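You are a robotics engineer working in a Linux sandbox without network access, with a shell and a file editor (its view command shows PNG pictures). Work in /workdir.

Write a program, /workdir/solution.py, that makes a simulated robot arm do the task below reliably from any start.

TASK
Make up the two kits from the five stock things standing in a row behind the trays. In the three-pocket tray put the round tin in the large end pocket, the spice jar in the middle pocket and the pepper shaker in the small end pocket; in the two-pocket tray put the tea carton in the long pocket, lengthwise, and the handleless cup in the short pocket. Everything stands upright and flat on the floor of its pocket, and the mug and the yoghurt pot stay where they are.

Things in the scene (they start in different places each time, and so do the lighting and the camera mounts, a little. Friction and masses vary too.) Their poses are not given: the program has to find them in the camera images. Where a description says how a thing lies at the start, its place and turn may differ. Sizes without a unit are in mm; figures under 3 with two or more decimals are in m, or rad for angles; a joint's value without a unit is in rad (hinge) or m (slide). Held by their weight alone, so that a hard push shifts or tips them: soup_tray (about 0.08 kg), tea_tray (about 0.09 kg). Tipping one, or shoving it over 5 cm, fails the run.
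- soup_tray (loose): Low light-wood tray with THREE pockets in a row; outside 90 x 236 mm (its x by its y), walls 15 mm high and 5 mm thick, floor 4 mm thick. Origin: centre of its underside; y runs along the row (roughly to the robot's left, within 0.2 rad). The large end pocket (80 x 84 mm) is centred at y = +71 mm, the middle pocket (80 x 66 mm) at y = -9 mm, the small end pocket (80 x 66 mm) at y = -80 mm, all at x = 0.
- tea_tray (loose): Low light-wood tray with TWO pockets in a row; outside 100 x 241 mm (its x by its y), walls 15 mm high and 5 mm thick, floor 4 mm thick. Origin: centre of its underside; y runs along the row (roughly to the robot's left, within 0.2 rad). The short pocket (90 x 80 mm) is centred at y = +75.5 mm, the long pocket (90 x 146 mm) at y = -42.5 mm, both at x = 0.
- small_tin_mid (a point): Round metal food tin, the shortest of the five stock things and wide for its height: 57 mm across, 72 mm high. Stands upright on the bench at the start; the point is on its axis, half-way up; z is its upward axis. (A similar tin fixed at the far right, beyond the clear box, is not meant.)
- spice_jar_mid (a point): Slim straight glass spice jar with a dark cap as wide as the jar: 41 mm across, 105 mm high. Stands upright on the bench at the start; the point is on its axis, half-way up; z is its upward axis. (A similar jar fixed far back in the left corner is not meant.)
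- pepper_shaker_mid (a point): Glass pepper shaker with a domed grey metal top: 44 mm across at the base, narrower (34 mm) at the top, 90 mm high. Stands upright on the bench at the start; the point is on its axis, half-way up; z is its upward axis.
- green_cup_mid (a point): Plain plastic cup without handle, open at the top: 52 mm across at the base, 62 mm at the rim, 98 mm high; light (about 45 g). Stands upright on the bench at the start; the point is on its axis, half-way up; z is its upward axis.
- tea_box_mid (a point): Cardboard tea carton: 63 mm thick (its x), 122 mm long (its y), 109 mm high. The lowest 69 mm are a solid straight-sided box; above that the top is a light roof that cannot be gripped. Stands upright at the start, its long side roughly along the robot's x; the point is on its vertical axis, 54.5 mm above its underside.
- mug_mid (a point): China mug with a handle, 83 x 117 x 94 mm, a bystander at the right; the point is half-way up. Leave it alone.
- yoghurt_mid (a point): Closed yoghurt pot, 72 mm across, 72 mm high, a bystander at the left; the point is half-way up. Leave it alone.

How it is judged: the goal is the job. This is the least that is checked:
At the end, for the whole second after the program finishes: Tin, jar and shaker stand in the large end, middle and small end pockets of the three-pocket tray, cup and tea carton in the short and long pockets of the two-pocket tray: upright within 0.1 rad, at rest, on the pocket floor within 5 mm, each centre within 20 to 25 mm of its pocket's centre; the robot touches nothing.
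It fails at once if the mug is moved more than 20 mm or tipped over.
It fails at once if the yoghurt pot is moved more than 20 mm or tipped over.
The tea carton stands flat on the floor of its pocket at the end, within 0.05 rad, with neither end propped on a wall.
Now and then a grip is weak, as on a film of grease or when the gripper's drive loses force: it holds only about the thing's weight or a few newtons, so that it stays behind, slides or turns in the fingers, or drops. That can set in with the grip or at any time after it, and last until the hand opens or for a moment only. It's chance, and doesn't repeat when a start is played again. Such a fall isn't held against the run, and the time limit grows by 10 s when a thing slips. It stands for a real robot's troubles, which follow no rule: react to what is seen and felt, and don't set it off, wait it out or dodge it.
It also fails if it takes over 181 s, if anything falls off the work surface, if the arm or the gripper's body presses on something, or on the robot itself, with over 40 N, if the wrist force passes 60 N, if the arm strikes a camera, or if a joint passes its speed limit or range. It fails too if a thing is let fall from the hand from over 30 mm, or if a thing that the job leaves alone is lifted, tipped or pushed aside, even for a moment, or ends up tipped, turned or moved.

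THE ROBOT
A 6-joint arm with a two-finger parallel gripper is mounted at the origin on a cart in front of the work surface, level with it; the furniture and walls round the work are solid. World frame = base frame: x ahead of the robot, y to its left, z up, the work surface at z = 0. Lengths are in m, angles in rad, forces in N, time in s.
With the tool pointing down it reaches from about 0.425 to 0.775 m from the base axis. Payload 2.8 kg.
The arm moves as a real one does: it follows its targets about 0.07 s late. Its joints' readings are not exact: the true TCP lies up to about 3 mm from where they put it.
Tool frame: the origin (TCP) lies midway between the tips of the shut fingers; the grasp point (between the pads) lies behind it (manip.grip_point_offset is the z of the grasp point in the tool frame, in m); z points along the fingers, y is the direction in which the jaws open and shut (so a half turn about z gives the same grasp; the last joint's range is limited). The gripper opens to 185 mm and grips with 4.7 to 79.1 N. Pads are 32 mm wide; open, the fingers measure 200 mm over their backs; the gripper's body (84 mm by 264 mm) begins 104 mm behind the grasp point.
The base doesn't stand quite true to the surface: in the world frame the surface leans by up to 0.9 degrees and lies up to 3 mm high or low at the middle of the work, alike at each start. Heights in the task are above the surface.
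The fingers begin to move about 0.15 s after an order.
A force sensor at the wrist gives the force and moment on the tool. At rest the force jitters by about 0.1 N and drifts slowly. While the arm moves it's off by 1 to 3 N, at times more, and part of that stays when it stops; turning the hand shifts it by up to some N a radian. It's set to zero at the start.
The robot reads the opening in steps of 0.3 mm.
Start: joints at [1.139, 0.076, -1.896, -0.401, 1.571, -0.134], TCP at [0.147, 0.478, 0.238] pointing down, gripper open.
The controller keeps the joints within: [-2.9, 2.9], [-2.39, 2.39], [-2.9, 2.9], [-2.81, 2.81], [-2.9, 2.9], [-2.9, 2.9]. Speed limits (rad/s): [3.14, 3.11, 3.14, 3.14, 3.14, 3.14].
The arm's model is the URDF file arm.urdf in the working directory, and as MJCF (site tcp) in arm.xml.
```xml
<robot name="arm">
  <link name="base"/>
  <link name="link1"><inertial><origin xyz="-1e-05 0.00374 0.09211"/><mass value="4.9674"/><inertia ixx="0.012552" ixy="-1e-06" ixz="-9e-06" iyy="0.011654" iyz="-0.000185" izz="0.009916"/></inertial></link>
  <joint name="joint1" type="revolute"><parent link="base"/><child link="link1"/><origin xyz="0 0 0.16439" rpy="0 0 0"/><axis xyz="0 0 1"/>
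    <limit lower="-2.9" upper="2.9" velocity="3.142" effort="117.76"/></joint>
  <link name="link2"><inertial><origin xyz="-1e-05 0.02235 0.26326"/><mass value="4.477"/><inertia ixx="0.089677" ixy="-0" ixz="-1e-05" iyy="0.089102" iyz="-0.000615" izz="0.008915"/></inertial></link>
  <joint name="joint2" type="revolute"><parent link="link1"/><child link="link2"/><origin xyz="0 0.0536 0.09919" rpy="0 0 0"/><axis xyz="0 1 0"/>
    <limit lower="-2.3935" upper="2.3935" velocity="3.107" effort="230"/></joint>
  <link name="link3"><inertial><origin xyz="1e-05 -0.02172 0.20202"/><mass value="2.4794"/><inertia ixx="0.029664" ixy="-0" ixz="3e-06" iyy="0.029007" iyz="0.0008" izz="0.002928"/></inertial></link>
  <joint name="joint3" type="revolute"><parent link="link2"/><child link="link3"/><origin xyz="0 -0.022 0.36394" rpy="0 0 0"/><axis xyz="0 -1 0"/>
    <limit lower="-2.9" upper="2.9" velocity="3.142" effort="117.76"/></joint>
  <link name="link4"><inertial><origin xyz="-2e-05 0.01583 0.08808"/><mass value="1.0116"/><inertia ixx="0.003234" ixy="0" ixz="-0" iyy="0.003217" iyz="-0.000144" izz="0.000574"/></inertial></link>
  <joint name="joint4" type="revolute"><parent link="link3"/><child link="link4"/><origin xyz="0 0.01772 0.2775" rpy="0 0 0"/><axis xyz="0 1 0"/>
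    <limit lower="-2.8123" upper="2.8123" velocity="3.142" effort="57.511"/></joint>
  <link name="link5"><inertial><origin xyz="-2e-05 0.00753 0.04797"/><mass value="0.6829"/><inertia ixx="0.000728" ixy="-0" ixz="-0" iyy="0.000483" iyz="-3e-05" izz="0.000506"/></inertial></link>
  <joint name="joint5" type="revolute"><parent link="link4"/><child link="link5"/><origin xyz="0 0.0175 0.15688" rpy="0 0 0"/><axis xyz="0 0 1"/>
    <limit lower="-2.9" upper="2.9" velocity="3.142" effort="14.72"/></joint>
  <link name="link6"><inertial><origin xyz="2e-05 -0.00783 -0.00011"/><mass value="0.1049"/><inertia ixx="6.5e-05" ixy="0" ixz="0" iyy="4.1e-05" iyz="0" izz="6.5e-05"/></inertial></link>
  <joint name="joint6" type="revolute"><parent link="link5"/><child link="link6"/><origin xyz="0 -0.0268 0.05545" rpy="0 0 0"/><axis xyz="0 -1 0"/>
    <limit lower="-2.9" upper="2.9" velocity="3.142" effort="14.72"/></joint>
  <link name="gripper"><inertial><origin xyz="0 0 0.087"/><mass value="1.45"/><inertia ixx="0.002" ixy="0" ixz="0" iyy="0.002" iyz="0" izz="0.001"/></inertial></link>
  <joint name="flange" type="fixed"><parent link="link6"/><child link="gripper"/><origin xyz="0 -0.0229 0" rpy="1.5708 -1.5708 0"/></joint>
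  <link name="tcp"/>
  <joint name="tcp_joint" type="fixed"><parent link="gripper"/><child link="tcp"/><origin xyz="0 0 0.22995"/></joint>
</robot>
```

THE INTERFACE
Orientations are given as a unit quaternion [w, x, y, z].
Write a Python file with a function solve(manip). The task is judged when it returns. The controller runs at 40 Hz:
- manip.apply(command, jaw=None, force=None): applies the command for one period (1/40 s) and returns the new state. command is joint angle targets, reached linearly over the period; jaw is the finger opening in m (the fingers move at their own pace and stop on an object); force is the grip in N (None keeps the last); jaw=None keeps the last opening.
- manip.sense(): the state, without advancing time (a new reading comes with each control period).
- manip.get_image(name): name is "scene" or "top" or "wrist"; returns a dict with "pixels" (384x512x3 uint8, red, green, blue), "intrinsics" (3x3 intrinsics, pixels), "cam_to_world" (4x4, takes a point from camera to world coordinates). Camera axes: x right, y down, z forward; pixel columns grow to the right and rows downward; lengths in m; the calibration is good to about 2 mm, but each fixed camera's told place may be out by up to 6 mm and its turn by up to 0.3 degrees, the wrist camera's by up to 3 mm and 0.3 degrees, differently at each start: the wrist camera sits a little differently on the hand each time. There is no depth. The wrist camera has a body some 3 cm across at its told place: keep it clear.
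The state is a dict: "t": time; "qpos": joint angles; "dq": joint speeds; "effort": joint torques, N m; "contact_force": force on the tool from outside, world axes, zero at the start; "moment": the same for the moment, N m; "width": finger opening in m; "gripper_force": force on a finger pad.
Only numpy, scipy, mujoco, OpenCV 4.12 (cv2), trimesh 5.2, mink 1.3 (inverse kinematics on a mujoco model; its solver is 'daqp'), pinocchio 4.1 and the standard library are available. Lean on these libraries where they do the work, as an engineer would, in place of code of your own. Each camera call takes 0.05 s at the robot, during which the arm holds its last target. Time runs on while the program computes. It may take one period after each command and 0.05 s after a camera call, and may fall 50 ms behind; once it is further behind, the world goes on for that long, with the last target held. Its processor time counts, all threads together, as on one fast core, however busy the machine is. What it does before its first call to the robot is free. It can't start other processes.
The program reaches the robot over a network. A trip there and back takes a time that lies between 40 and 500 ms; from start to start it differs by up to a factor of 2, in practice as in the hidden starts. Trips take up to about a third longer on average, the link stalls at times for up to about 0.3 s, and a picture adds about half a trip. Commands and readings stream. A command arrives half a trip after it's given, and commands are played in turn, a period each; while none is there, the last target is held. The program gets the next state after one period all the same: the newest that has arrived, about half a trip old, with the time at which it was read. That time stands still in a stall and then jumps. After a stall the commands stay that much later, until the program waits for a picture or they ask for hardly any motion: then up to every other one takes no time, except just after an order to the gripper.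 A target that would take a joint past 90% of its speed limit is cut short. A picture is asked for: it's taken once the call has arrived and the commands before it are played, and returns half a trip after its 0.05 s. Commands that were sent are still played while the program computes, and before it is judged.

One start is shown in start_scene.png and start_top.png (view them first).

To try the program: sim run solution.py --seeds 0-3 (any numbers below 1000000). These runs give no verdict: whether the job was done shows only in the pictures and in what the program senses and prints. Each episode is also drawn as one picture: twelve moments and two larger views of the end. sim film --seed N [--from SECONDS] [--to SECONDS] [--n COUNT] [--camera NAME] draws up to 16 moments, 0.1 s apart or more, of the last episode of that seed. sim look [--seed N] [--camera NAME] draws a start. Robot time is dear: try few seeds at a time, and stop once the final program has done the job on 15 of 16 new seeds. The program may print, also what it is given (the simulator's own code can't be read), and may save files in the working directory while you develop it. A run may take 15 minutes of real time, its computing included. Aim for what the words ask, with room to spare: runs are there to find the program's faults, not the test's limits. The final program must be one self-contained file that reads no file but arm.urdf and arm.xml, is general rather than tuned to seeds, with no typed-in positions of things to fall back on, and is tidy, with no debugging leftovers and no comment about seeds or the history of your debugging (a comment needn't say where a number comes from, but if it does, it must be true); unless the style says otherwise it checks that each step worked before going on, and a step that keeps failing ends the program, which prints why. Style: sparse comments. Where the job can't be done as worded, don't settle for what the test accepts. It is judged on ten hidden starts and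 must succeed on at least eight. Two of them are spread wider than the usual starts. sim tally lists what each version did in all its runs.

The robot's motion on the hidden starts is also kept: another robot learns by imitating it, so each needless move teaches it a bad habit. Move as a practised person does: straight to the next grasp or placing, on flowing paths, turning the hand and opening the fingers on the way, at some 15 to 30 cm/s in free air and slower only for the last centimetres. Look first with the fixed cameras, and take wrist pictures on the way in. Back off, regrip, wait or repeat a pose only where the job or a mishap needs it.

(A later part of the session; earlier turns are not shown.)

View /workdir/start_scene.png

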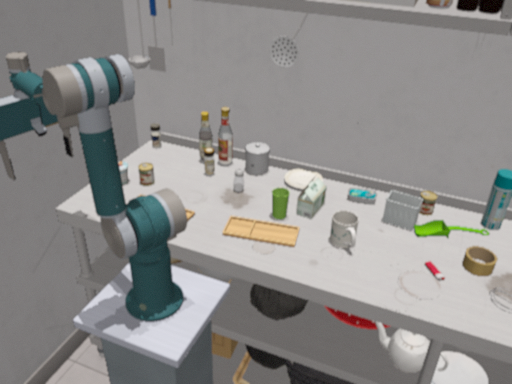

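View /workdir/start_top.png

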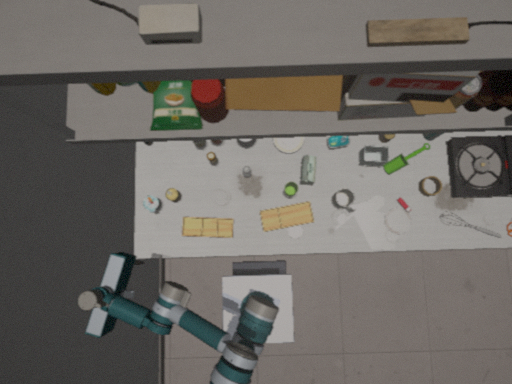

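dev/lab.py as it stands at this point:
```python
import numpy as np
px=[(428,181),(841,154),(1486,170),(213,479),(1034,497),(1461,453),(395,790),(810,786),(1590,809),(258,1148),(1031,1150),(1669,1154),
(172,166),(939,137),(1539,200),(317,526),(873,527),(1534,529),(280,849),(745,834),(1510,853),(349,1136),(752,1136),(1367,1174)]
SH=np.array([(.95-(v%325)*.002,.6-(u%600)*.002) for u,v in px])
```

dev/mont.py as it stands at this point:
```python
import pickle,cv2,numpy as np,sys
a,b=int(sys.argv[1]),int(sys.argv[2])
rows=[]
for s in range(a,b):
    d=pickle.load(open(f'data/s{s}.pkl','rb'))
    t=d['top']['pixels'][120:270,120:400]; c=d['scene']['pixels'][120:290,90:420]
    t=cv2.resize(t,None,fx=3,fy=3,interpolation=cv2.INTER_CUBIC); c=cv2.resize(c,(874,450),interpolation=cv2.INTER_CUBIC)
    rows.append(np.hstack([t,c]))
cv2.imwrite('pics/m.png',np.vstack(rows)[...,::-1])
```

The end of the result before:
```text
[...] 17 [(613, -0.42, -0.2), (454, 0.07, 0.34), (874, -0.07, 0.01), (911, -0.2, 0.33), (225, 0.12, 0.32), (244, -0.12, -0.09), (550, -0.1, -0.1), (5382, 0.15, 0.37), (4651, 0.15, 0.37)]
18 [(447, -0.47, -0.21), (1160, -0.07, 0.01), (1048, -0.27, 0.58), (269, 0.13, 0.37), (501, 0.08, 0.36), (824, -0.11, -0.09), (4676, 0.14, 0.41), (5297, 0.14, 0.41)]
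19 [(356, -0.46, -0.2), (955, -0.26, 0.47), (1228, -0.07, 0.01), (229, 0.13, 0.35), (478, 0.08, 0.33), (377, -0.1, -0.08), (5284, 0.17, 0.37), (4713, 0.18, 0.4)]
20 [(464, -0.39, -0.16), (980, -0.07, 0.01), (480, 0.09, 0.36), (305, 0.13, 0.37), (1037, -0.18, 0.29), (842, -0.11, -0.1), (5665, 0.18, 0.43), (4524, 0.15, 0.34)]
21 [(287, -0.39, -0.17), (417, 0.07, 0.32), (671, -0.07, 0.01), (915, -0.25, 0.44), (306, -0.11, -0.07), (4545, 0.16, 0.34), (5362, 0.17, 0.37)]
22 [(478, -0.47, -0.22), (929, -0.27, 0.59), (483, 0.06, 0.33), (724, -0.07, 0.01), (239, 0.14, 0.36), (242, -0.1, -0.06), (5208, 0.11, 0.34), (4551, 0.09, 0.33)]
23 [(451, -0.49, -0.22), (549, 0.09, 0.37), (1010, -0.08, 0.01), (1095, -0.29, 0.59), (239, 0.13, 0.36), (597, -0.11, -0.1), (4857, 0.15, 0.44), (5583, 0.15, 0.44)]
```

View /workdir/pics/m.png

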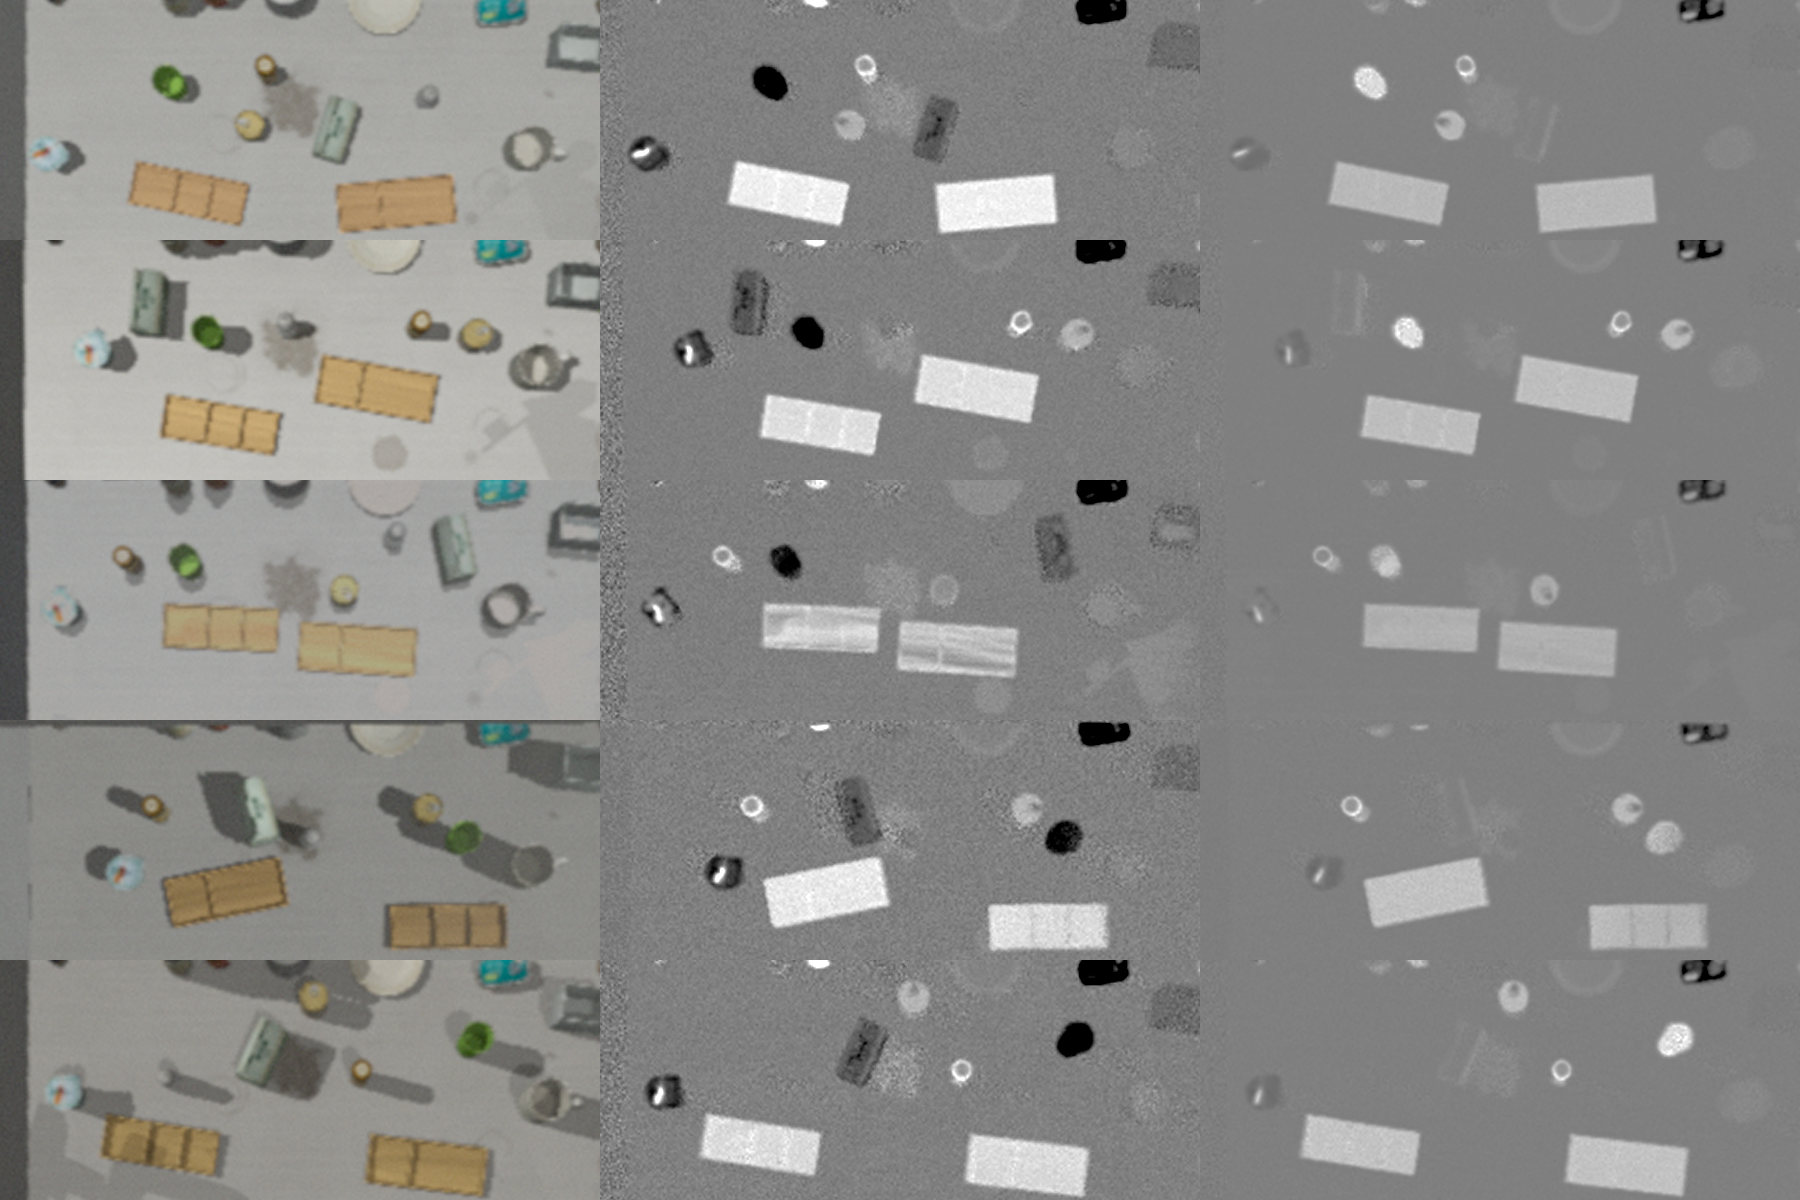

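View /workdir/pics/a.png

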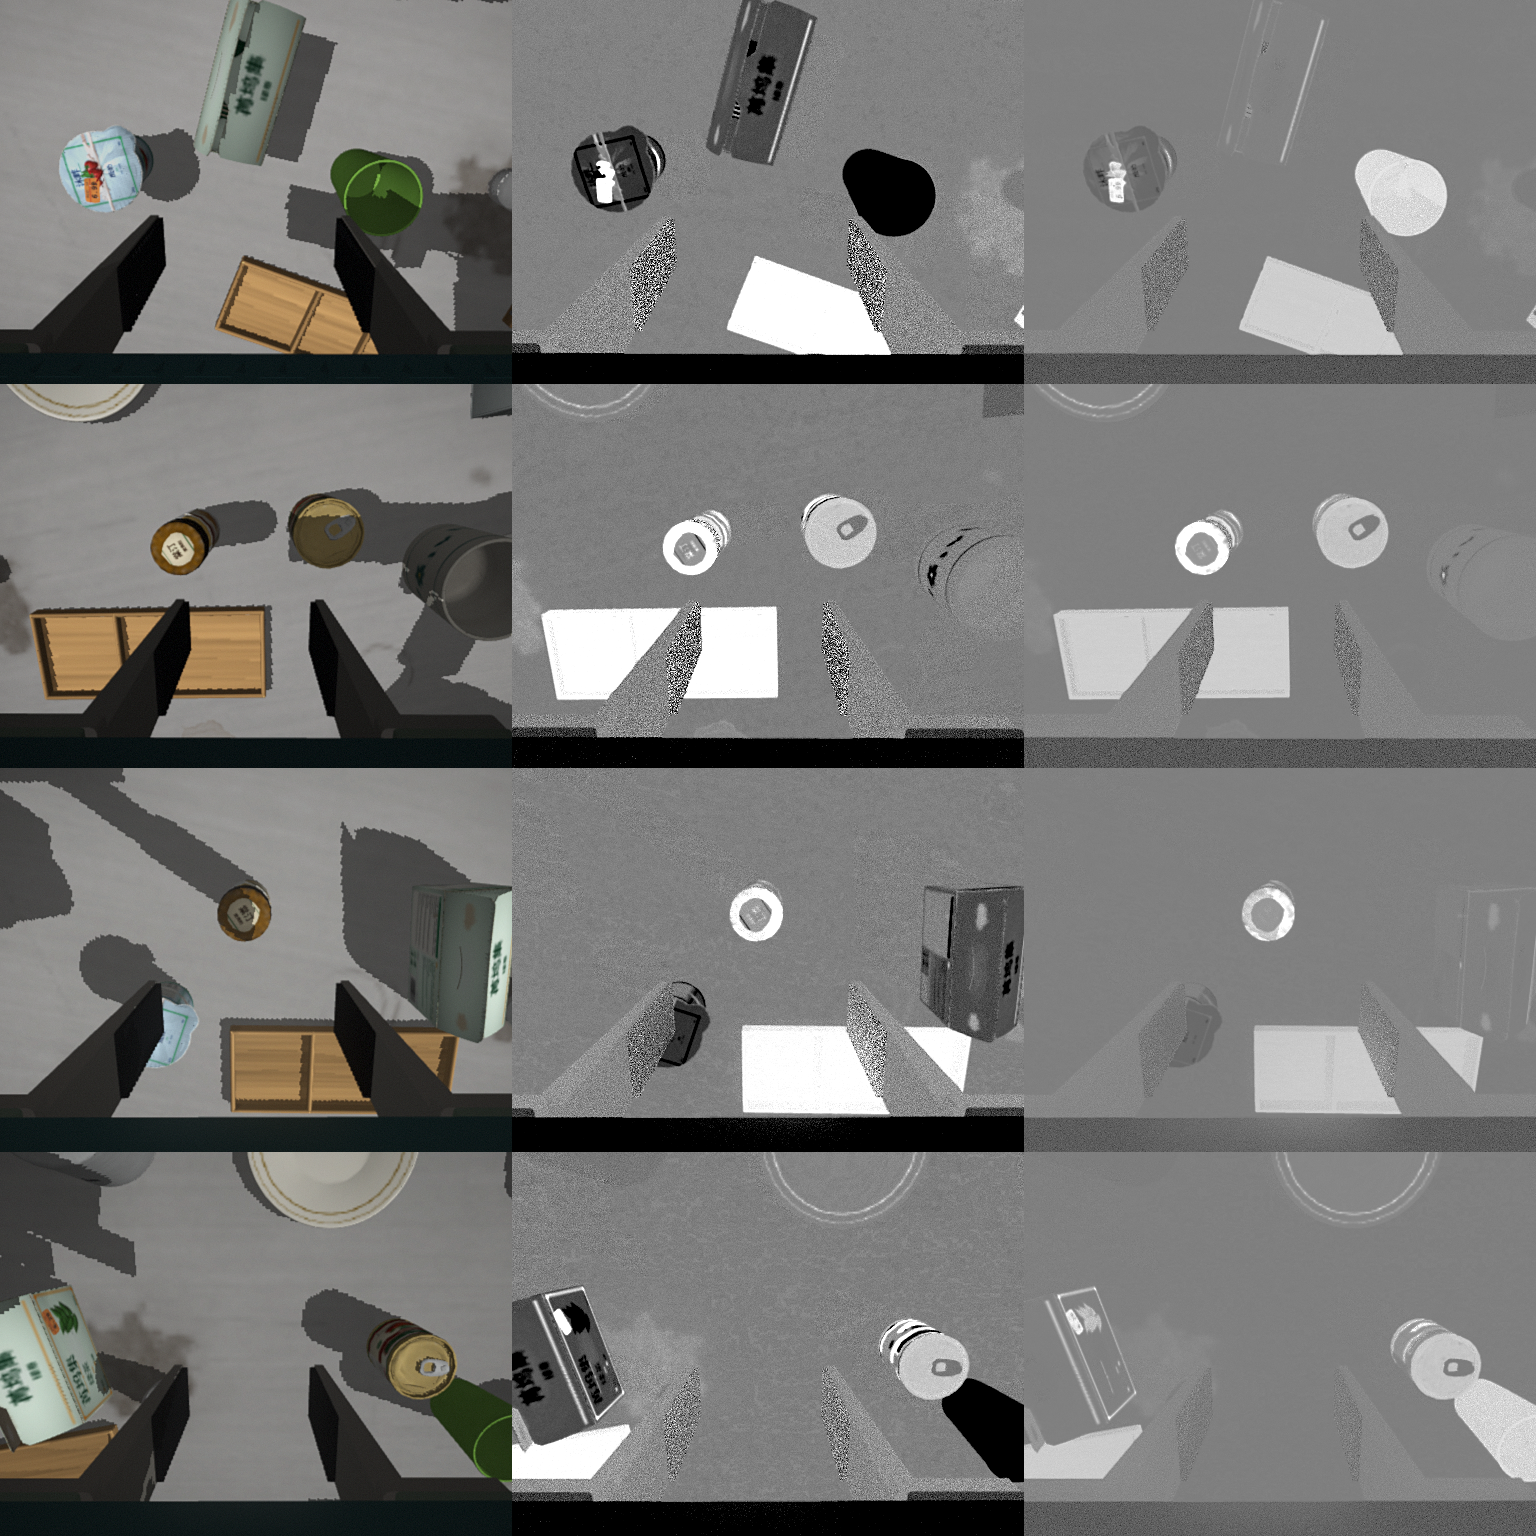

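```bash
cd /workdir; cat > dev/touch.py <<'E'
exec(open('/workdir/dev/survey.py').read().split('def solve')[0])
def solve(manip):
    q=manip.sense()['qpos'];p,R=fk(q);a=np.arctan2(R[1,0],R[0,0]);cur=np.r_[p,a]
    def go(w,v=.25):
        nonlocal cur,q
        w=np.array(w,float);n=int(40*max(np.linalg.norm((w-cur)[:3])/v,.8))
        for i in range(1,n+1):
            u=i/n;u=u**3*(10-15*u+6*u*u);x=cur+(w-cur)*u;q=ik(x[:3],down(x[3]),q);manip.apply(q,jaw=0,force=10)
        cur=w
    for x,y in [(.37,.39),(.68,.06),(.67,-.11),(.37,-.29)]:
        go((x,y,.15,0));go((x,y,.009,0))
        for _ in range(14): s=manip.apply(q)
        f0=s['contact_force'][2];tr=[]
        while cur[2]>-.012:
            cur[2]-=.006/40;q=ik(cur[:3],down(0),q);s=manip.apply(q);tr.append((cur[2],fk(s['qpos'])[0][2],s['contact_force'][2]-f0))
            if tr[-1][2]>3:break
        for _ in range(10):
            s=manip.apply(q);tr.append((cur[2],fk(s['qpos'])[0][2],s['contact_force'][2]-f0))
        print(x,y,[(round(a*1e3,1),round(b*1e3,1),round(c,1)) for a,b,c in np.array(tr[-15:]).tolist()])
        go((x,y,.15,0))
E
sim run dev/touch.py --seeds 2; sim run dev/touch.py --seeds 11
```

```text
seed 2: stopped at 20.66 s: the force at the wrist passed 60 N (20.66 s)
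  peaks (forces smoothed over 0.04 s; joint_speed as a share of its limit): {'wrist_N': 60.07, 'joint_speed': 0.48}
  printed:
    0.37 0.39 [(-6.8, -5.7, 0.7), (-6.9, -5.8, 0.5), (-7.1, -5.9, 0.5), (-7.2, -6.1, 2.0), (-7.4, -6.2, 9.4), (-7.4, -6.2, 13.8), (-7.4, -6.2, 16.5), (-7.4, -6.2, 17.4), (-7.4, -6.3, 20.8), (-7.4, -6.3, 24.4), (-7.4, -6.3, 27.7), (-7.4, -6.3, 28.4), (-7.4, -6.3, 26.9), (-7.4, -6.3, 26.3), (-7.4, -6.3, 26.2)]
    0.68 0.06 [(-0.9, 0.2, -0.2), (-1.1, 0.0, 0.1), (-1.2, -0.2, -0.3), (-1.4, -0.4, 1.2), (-1.5, -0.4, 5.9), (-1.5, -0.5, 9.3), (-1.5, -0.5, 10.4), (-1.5, -0.5, 11.5), (-1.5, -0.5, 13.6), (-1.5, -0.5, 16.3), (-1.5, -0.5, 18.2), (-1.5, -0.5, 18.3), (-1.5, -0.5, 18.6), (-1.5, -0.5, 18.7), (-1.5, -0.5, 18.6)]
    0.67 -0.11 [(0.7, 1.8, 0.5), (0.6, 1.7, 0.5), (0.4, 1.5, 0.6), (0.3, 1.4, 1.4), (0.1, 1.4, 5.0), (0.1, 1.3, 10.1), (0.1, 1.3, 11.4), (0.1, 1.3, 12.3), (0.1, 1.3, 14.1), (0.1, 1.3, 15.5), (0.1, 1.2, 18.6), (0.1, 1.3, 19.0), (0.1, 1.3, 19.0), (0.1, 1.2, 19.1), (0.1, 1.3, 19.2)]
    0.37 -0.29 [(-0.5, 1.6, 0.1), (-0.6, 1.4, -0.2), (-0.8, 1.3, 0.1), (-0.9, 1.2, -0.1), (-1.1, 1.0, 4.6), (-1.1, 0.9, 13.4), (-1.1, 0.9, 17.6), (-1.1, 0.9, 18.6), (-1.1, 0.9, 20.9), (-1.1, 0.9, 23.4), (-1.1, 0.9, 29.1), (-1.1, 0.9, 32.8), (-1.1, 0.8, 36.0), (-1.1, 0.8, 39.5), (-1.1, 0.8, 42.0)]
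seed 2 drawn, picture: /workdir/pics/film_29_2.png
1 run
seed 11: ran (22.76 s)
  peaks (forces smoothed over 0.04 s; joint_speed as a share of its limit): {'wrist_N': 42.75, 'joint_speed': 0.5}
  printed:
    0.37 0.39 [(-6.9, -5.6, 0.0), (-7.1, -5.7, -0.1), (-7.2, -5.9, -0.0), (-7.4, -6.1, 0.2), (-7.5, -6.2, 6.3), (-7.5, -6.2, 11.8), (-7.5, -6.2, 14.8), (-7.5, -6.2, 17.1), (-7.5, -6.2, 19.4), (-7.5, -6.3, 21.5), (-7.5, -6.3, 25.4), (-7.5, -6.3, 28.7), (-7.5, -6.3, 30.8), (-7.5, -6.3, 30.1), (-7.5, -6.3, 29.1)]
    0.68 0.06 [(-1.1, 0.3, 0.1), (-1.2, 0.1, 0.0), (-1.4, -0.1, -0.1), (-1.5, -0.3, -0.3), (-1.7, -0.4, 3.1), (-1.7, -0.5, 8.9), (-1.7, -0.5, 10.5), (-1.7, -0.5, 11.0), (-1.7, -0.5, 12.9), (-1.7, -0.5, 14.3), (-1.7, -0.5, 16.9), (-1.7, -0.5, 19.3), (-1.7, -0.5, 20.0), (-1.7, -0.5, 20.2), (-1.7, -0.5, 20.2)]
    0.67 -0.11 [(0.6, 1.9, 0.4), (0.4, 1.8, 0.3), (0.3, 1.7, 0.3), (0.1, 1.4, 0.4), (-0.0, 1.4, 4.8), (-0.0, 1.3, 9.9), (-0.0, 1.3, 10.9), (-0.0, 1.3, 11.3), (-0.0, 1.3, 13.0), (-0.0, 1.3, 14.3), (-0.0, 1.2, 17.9), (-0.0, 1.2, 19.8), (-0.0, 1.2, 20.7), (-0.0, 1.2, 20.6), (-0.0, 1.2, 20.8)]
    0.37 -0.29 [(0.1, 1.4, -0.0), (-0.0, 1.3, 0.4), (-0.2, 1.2, 0.4), (-0.3, 1.0, 1.8), (-0.5, 1.0, 10.8), (-0.5, 0.9, 17.0), (-0.5, 0.9, 18.8), (-0.5, 0.9, 20.1), (-0.5, 0.9, 24.9), (-0.5, 0.9, 29.1), (-0.5, 0.8, 32.7), (-0.5, 0.8, 33.8), (-0.5, 0.8, 37.9), (-0.5, 0.8, 37.3), (-0.5, 0.8, 35.7)]
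seed 11 drawn, picture: /workdir/pics/film_30_11.png
1 run
```

```bash
cd /workdir; cat > dev/p1.py <<'E'
"""Make up two kits: stand five stock things in the pockets of two trays."""
import itertools
from dataclasses import dataclass, field

import cv2
import mujoco
import numpy as np
from scipy import ndimage
from scipy.spatial.transform import Rotation

cv2.setNumThreads(1)


def frame(xyz=(0, 0, 0), turn=(0, 0, 0)):
    T = np.eye(4)
    T[:3, :3] = cv2.Rodrigues(np.array(turn, float))[0]
    T[:3, 3] = xyz
    return T


def standing(x, y, yaw=0.0, z=0.0):
    return frame((x, y, z), (0, 0, yaw))


def moved(T, points):
    return points @ np.swapaxes(T[..., :3, :3], -1, -2) + T[..., None, :3, 3]


def heading(v):
    return np.arctan2(v[1], v[0])


def ramp(x, lo, hi):
    return np.clip((x - lo) / (hi - lo), 0, 1)


def grid(*axes):
    return np.stack(np.meshgrid(*axes, indexing="ij"), -1).reshape(-1, len(axes)).astype(float)


def lathe(*rings):
    a = np.linspace(0, 2 * np.pi, 32, endpoint=False)
    return np.vstack([np.c_[r * np.cos(a), r * np.sin(a), np.full(32, z)] for r, z in rings])


def block(dx, dy, dz):
    return grid((-dx / 2, dx / 2), (-dy / 2, dy / 2), (0, dz))


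# Everything is planned in the frame of the bench top, whose lean was measured by touch.
BENCH = frame((0, 0, -0.0047), (-0.01035, -0.0075, 0))
TO_BENCH = np.linalg.inv(BENCH)

# Membership of a colour, from log(R/G) and log(sqrt(RG)/B) relative to the bench.
COLOURS = {
    "warm": lambda a, b: ramp(b, 0.10, 0.24) * ramp(a, -0.04, 0.01),
    "green": lambda a, b: ramp(-a, 0.07, 0.14) * ramp(b, 0.10, 0.22),
    "mint": lambda a, b: ramp(-a, 0.015, 0.055) * ramp(b, 0.22, 0.14) * ramp(b, -0.06, -0.03),
    "blue": lambda a, b: ramp(-b, 0.015, 0.06),
    "grey": lambda a, b: ramp(np.hypot(a, b / 2), 0.09, 0.03),
}


@dataclass(eq=False)
class Thing:
    name: str
    colour: str
    hull: np.ndarray
    rim: np.ndarray = None
    grip_z: float = 0.0
    pose: np.ndarray = None

    def __post_init__(self):
        self.size = np.ptp(self.hull, axis=0)
        self.round = self.rim is not None


def make_things():
    def lathed(name, colour, rings, rim=-1, **more):
        return Thing(name, colour, lathe(*rings), lathe(rings[rim]), **more)

    ridge = grid((-0.004, 0.004), (-0.061, 0.061), (0.109,))
    return {t.name: t for t in (
        Thing("soup tray", "warm", block(0.090, 0.236, 0.015)),
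        Thing("tea tray", "warm", block(0.100, 0.241, 0.015)),
        lathed("cup", "green", [(0.026, 0), (0.031, 0.098)], grip_z=0.05),
        Thing("carton", "mint", np.vstack([block(0.063, 0.122, 0.069), ridge]), grip_z=0.035),
        lathed("tin", "warm", [(0.0285, 0), (0.0285, 0.072)], grip_z=0.03),
        lathed("jar", "warm", [(0.0205, 0), (0.0205, 0.105)], grip_z=0.045),
        lathed("yoghurt", "blue", [(0.027, 0), (0.036, 0.072)]),
        lathed("mug", "grey", [(0.039, 0), (0.0415, 0.094)]),
        lathed("shaker", "grey", [(0.022, 0), (0.022, 0.012), (0.017, 0.068), (0.017, 0.079),
                                  (0.012, 0.086), (0.005, 0.09)], rim=3, grip_z=0.045))}


class View:
    """A picture as log brightness and shadow-proof chroma, with its hidden parts masked."""

    def __init__(self, image):
        self.pose = TO_BENCH @ image["cam_to_world"]
        self.K = image["intrinsics"]
        self.P = self.K @ np.linalg.inv(self.pose)[:3]
        log = np.log(cv2.GaussianBlur(image["pixels"].astype(np.float32), (3, 3), 0.6) + 8)
        mix = np.float32([[1 / 3, 1 / 3, 1 / 3], [1, -1, 0], [0.5, 0.5, -1]])
        self.lab = cv2.transform(log, mix)
        few = self.lab[::6, ::6].reshape(-1, 3)
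        few = few[(few[:, 0] > 4) & (np.hypot(few[:, 1], few[:, 2] / 2) < 0.1)]
        if len(few):
            self.lab[..., 1:] -= np.median(few[:, 1:], axis=0)
        self.visible = np.ones(log.shape[:2], np.uint8)
        self.maps = {}

    def project(self, points):
        h = moved(self.P, points)
        return h[..., :2] / h[..., 2:], h[..., 2]

    def hide(self, points, margin=5):
        uv, depth = self.project(points)
        if depth.min() > 0.01:
            hull = cv2.convexHull(uv.round().astype(np.int32))
            cv2.fillConvexPoly(self.visible, hull, 0)
            cv2.polylines(self.visible, [hull], True, 0, 2 * margin)

    def features(self, colour):
        if colour not in self.maps:
            light, a, b = cv2.split(self.lab)
            self.maps[colour] = cv2.merge([light, 4 * a, 1.5 * b, COLOURS[colour](a, b)])
        return self.maps[colour]

    def outline(self, thing, pose, gap, count=56):
        """Probe pairs astride the thing's outline and rim, in the thing's own frame."""
        loops = [(thing.hull, count)]
        if thing.round and pose[:3, 2] @ (self.pose[:3, 3] - moved(pose, thing.rim)[0]) > 0:
            loops.append((thing.rim, count // 2))
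        pairs = []
        for points, n in loops:
            uv, depth = self.project(moved(pose, points))
            order = cv2.convexHull(uv.astype(np.float32), returnPoints=False).ravel()
            order = np.append(order, order[0])
            legs = np.diff(uv[order], axis=0)
            lengths = np.linalg.norm(legs, axis=1) + 1e-9
            where = np.interp((np.arange(n) + 0.5) / n * lengths.sum(),
                              np.r_[0, lengths.cumsum()], np.arange(len(order)))
            i, part = where.astype(int), (where % 1)[:, None]
            at = uv[order[i]] + part * legs[i]
            far = 1 / ((1 - part) / depth[order[i], None] + part / depth[order[i + 1], None])
            out = legs[i][:, ::-1] * (1, -1) / lengths[i, None]
            out *= np.maximum(1.2, gap * self.K[0, 0] / far)
            pairs.append([np.c_[(at + side * out) * far, far] for side in (-1, 1)])
        pairs = np.concatenate(pairs, axis=1) @ np.linalg.inv(self.K).T
        return moved(np.linalg.inv(pose) @ self.pose, pairs)

    def match(self, thing, poses, gap, seen=0.7):
        """How well the thing's outline fits at each of some neighbouring poses (1 at best)."""
        probes = self.outline(thing, poses[len(poses) // 2], gap)
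        n = probes.shape[1]
        h = (self.P @ poses).astype(np.float32).reshape(-1, 4) @ \
            np.c_[probes.reshape(-1, 3), np.ones(2 * n)].T.astype(np.float32)
        h = h.reshape(len(poses), 3, 2 * n)
        u, v = h[:, 0] / h[:, 2], h[:, 1] / h[:, 2]
        f = cv2.remap(self.features(thing.colour), u, v, cv2.INTER_LINEAR)
        shown = cv2.remap(self.visible, u, v, cv2.INTER_NEAREST)
        shown = shown[:, :n] * shown[:, n:]
        inner, step = f[:, :n, 3], f[:, :n] - f[:, n:]
        edge = np.sqrt(step[..., 0] ** 2 + step[..., 1] ** 2 + step[..., 2] ** 2)
        if thing.colour == "grey":
            fit = edge / (edge + 0.08) * inner
        else:
            fit = (edge / (edge + 0.2) * (0.5 + 0.5 * inner) + step[..., 3]) / 2
        return (fit * shown).sum(1) / np.maximum(shown.sum(1), seen * n)


def varied(pose, axes, offsets):
    """Poses shifted along, or turned about, the axes 0-2 and 3-5 of the given pose."""
    change = np.zeros((len(offsets), 6))
    change[:, axes] = offsets
    T = np.tile(np.eye(4), (len(offsets), 1, 1))
    T[:, :3, :3] = Rotation.from_rotvec(change[:, 3:]).as_matrix()
    T[:, :3, 3] = change[:, :3]
    return T


def refine(view, thing, pose, reach, step=0.003, seen=0.7, stay=0.0):
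    """Coarse-to-fine fit of a resting thing; `stay` is the cost of a 1 cm shift."""
    origin = pose[:2, 3].copy()
    turns = not thing.round or pose[2, 2] < 0.7
    while step > 0.0003:
        n = max(2, round(reach / step))
        span = np.arange(-n, n + 1) * step
        spin = np.arange(-2, 3) * 2 * step / thing.size.max() if turns else (0,)
        centre = frame(moved(pose, thing.size[None] * (0, 0, 0.5))[0])
        poses = centre @ varied(None, [0, 1, 5], grid(span, span, spin)) @ np.linalg.inv(centre) @ pose
        scores = view.match(thing, poses, step, seen)
        best = np.argmax(scores - stay * 1e4 * ((poses[:, :2, 3] - origin) ** 2).sum(1))
        pose, score = poses[best], scores[best]
        step, reach = step / 2, 0
    return pose, score


def score_map(view, thing, rests, xs, ys, tile=20):
    """Best fit over the resting attitudes at each place of a grid, and which one it was."""
    scores = np.zeros((len(rests), len(xs), len(ys)))
    for k, i, j in itertools.product(range(len(rests)), range(0, len(xs), tile), range(0, len(ys), tile)):
        patch = scores[k, i:i + tile, j:j + tile]
        places = grid(xs[i:i + tile], ys[j:j + tile])
        poses = np.tile(rests[k], (len(places), 1, 1))
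        poses[:, :2, 3] += places
        patch[:] = view.match(thing, poses, xs[1] - xs[0]).reshape(patch.shape)
    return scores.max(0), scores.argmax(0)
E
cat > dev/t1.py <<'E'
import sys,pickle,time;sys.path.insert(0,'dev')
from p1 import *
from lab import SH
th=make_things()
def peaks(m,xs,ys,n=2,r=.04):
    m=m.copy();o=[]
    for _ in range(n):
        i,j=np.unravel_index(m.argmax(),m.shape);o.append((round(xs[i],3),round(ys[j],3),round(m[i,j],2)))
        m[np.hypot(xs[:,None]-xs[i],ys-ys[j])<r]=0
    return np.array(o).tolist()
xs=np.arange(.46,.75,.004);ys=np.arange(-.45,.45,.004)
for s in range(24):
    d=pickle.load(open(f'data/s{s}.pkl','rb'));t0=time.time();top,sc=View(d['top']),View(d['scene'])
    t=th['shaker']
    a=score_map(top,t,[np.eye(4)],xs,ys,21)[0];b=score_map(sc,t,[np.eye(4)],xs,ys,21)[0]
    print(s,SH[s].round(3),peaks(a,xs,ys,1),peaks(b,xs,ys,1),peaks(a+ndimage.maximum_filter(b,5),xs,ys,3),round(time.time()-t0,2))
E
python dev/t1.py
```

```text
0 [ 0.588 -0.256] [[0.588, -0.258, 0.66]] [[0.7, 0.054, 0.6]] [[0.588, -0.258, 1.27], [0.624, 0.03, 1.03], [0.544, -0.11, 1.03]] 0.13
1 [0.642 0.118] [[0.748, 0.054, 0.68]] [[0.656, 0.11, 0.63]] [[0.648, 0.118, 1.23], [0.748, 0.294, 1.09], [0.748, 0.054, 1.09]] 0.12
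2 [0.61  0.028] [[0.584, 0.13, 0.71]] [[0.628, -0.258, 0.62]] [[0.596, -0.278, 1.22], [0.612, 0.026, 1.21], [0.584, 0.13, 1.17]] 0.12
3 [0.642 0.174] [[0.512, -0.446, 0.69]] [[0.644, 0.178, 0.69]] [[0.644, 0.174, 1.37], [0.504, -0.446, 1.16], [0.748, 0.19, 1.05]] 0.12
4 [ 0.606 -0.268] [[0.564, -0.39, 0.7]] [[0.672, -0.074, 0.65]] [[0.608, -0.266, 1.32], [0.58, -0.41, 1.12], [0.748, 0.198, 1.11]] 0.11
5 [0.694 0.078] [[0.532, -0.378, 0.74]] [[0.696, 0.078, 0.7]] [[0.696, 0.078, 1.37], [0.552, -0.386, 1.22], [0.508, -0.366, 1.21]] 0.12
6 [ 0.67 -0.19] [[0.524, -0.41, 0.67]] [[0.672, -0.182, 0.63]] [[0.66, -0.186, 1.18], [0.52, -0.414, 1.12], [0.484, -0.39, 1.09]] 0.12
7 [0.678 0.18 ] [[0.68, 0.182, 0.7]] [[0.672, 0.178, 0.71]] [[0.68, 0.182, 1.41], [0.748, -0.206, 1.07], [0.748, 0.198, 1.06]] 0.12
8 [ 0.632 -0.18 ] [[0.632, -0.178, 0.69]] [[0.648, -0.058, 0.66]] [[0.632, -0.178, 1.31], [0.632, -0.062, 1.18], [0.564, -0.406, 1.14]] 0.13
9 [0.604 0.084] [[0.516, -0.43, 0.74]] [[0.584, 0.082, 0.68]] [[0.588, 0.082, 1.37], [0.512, -0.426, 1.23], [0.56, -0.45, 1.21]] 0.12
10 [ 0.6   -0.262] [[0.512, -0.402, 0.71]] [[0.712, 0.178, 0.52]] [[0.504, -0.402, 1.09], [0.604, -0.262, 1.07], [0.492, 0.098, 1.01]] 0.13
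11 [ 0.592 -0.338] [[0.748, 0.198, 0.67]] [[0.636, 0.106, 0.61]] [[0.648, 0.102, 1.13], [0.58, -0.338, 1.13], [0.744, 0.054, 1.1]] 0.13
12 [0.618 0.256] [[0.52, -0.41, 0.71]] [[0.588, 0.058, 0.66]] [[0.62, 0.254, 1.24], [0.5, -0.402, 1.23], [0.544, -0.426, 1.2]] 0.13
13 [ 0.676 -0.078] [[0.536, -0.35, 0.67]] [[0.748, -0.218, 0.61]] [[0.68, -0.078, 1.23], [0.56, -0.366, 1.1], [0.528, -0.338, 1.1]] 0.12
14 [ 0.55  -0.078] [[0.5, -0.306, 0.75]] [[0.74, -0.158, 0.57]] [[0.528, -0.274, 1.14], [0.552, -0.074, 1.13], [0.496, -0.346, 1.09]] 0.13
15 [ 0.548 -0.034] [[0.508, -0.414, 0.65]] [[0.552, -0.046, 0.63]] [[0.548, -0.042, 1.23], [0.492, -0.446, 1.21], [0.532, -0.45, 1.08]] 0.13
16 [0.546 0.054] [[0.508, -0.406, 0.7]] [[0.532, 0.05, 0.69]] [[0.544, 0.058, 1.36], [0.472, -0.382, 1.24], [0.504, -0.41, 1.19]] 0.12
17 [ 0.542 -0.068] [[0.748, 0.046, 0.68]] [[0.656, 0.118, 0.64]] [[0.532, -0.066, 1.17], [0.748, -0.21, 1.1], [0.628, -0.03, 1.08]] 0.13
18 [0.552 0.04 ] [[0.544, 0.046, 0.64]] [[0.532, 0.022, 0.57]] [[0.544, 0.042, 1.19], [0.516, -0.378, 1.06], [0.516, -0.43, 0.96]] 0.12
19 [0.582 0.31 ] [[0.516, -0.422, 0.73]] [[0.748, 0.038, 0.59]] [[0.536, -0.434, 1.18], [0.748, 0.042, 1.12], [0.492, -0.406, 1.1]] 0.13
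20 [ 0.544 -0.02 ] [[0.624, 0.354, 0.75]] [[0.548, 0.126, 0.65]] [[0.552, 0.126, 1.21], [0.616, -0.202, 1.18], [0.536, -0.018, 1.16]] 0.13
21 [ 0.628 -0.098] [[0.512, -0.066, 0.69]] [[0.72, 0.182, 0.61]] [[0.512, -0.066, 1.2], [0.632, -0.102, 1.19], [0.544, 0.17, 1.11]] 0.13
22 [0.628 0.296] [[0.552, -0.418, 0.69]] [[0.676, 0.158, 0.65]] [[0.628, 0.298, 1.24], [0.676, 0.158, 1.15], [0.552, -0.394, 1.12]] 0.13
23 [0.552 0.266] [[0.536, 0.246, 0.65]] [[0.524, 0.254, 0.56]] [[0.536, 0.246, 1.22], [0.592, -0.394, 1.08], [0.588, -0.05, 1.08]] 0.13
```

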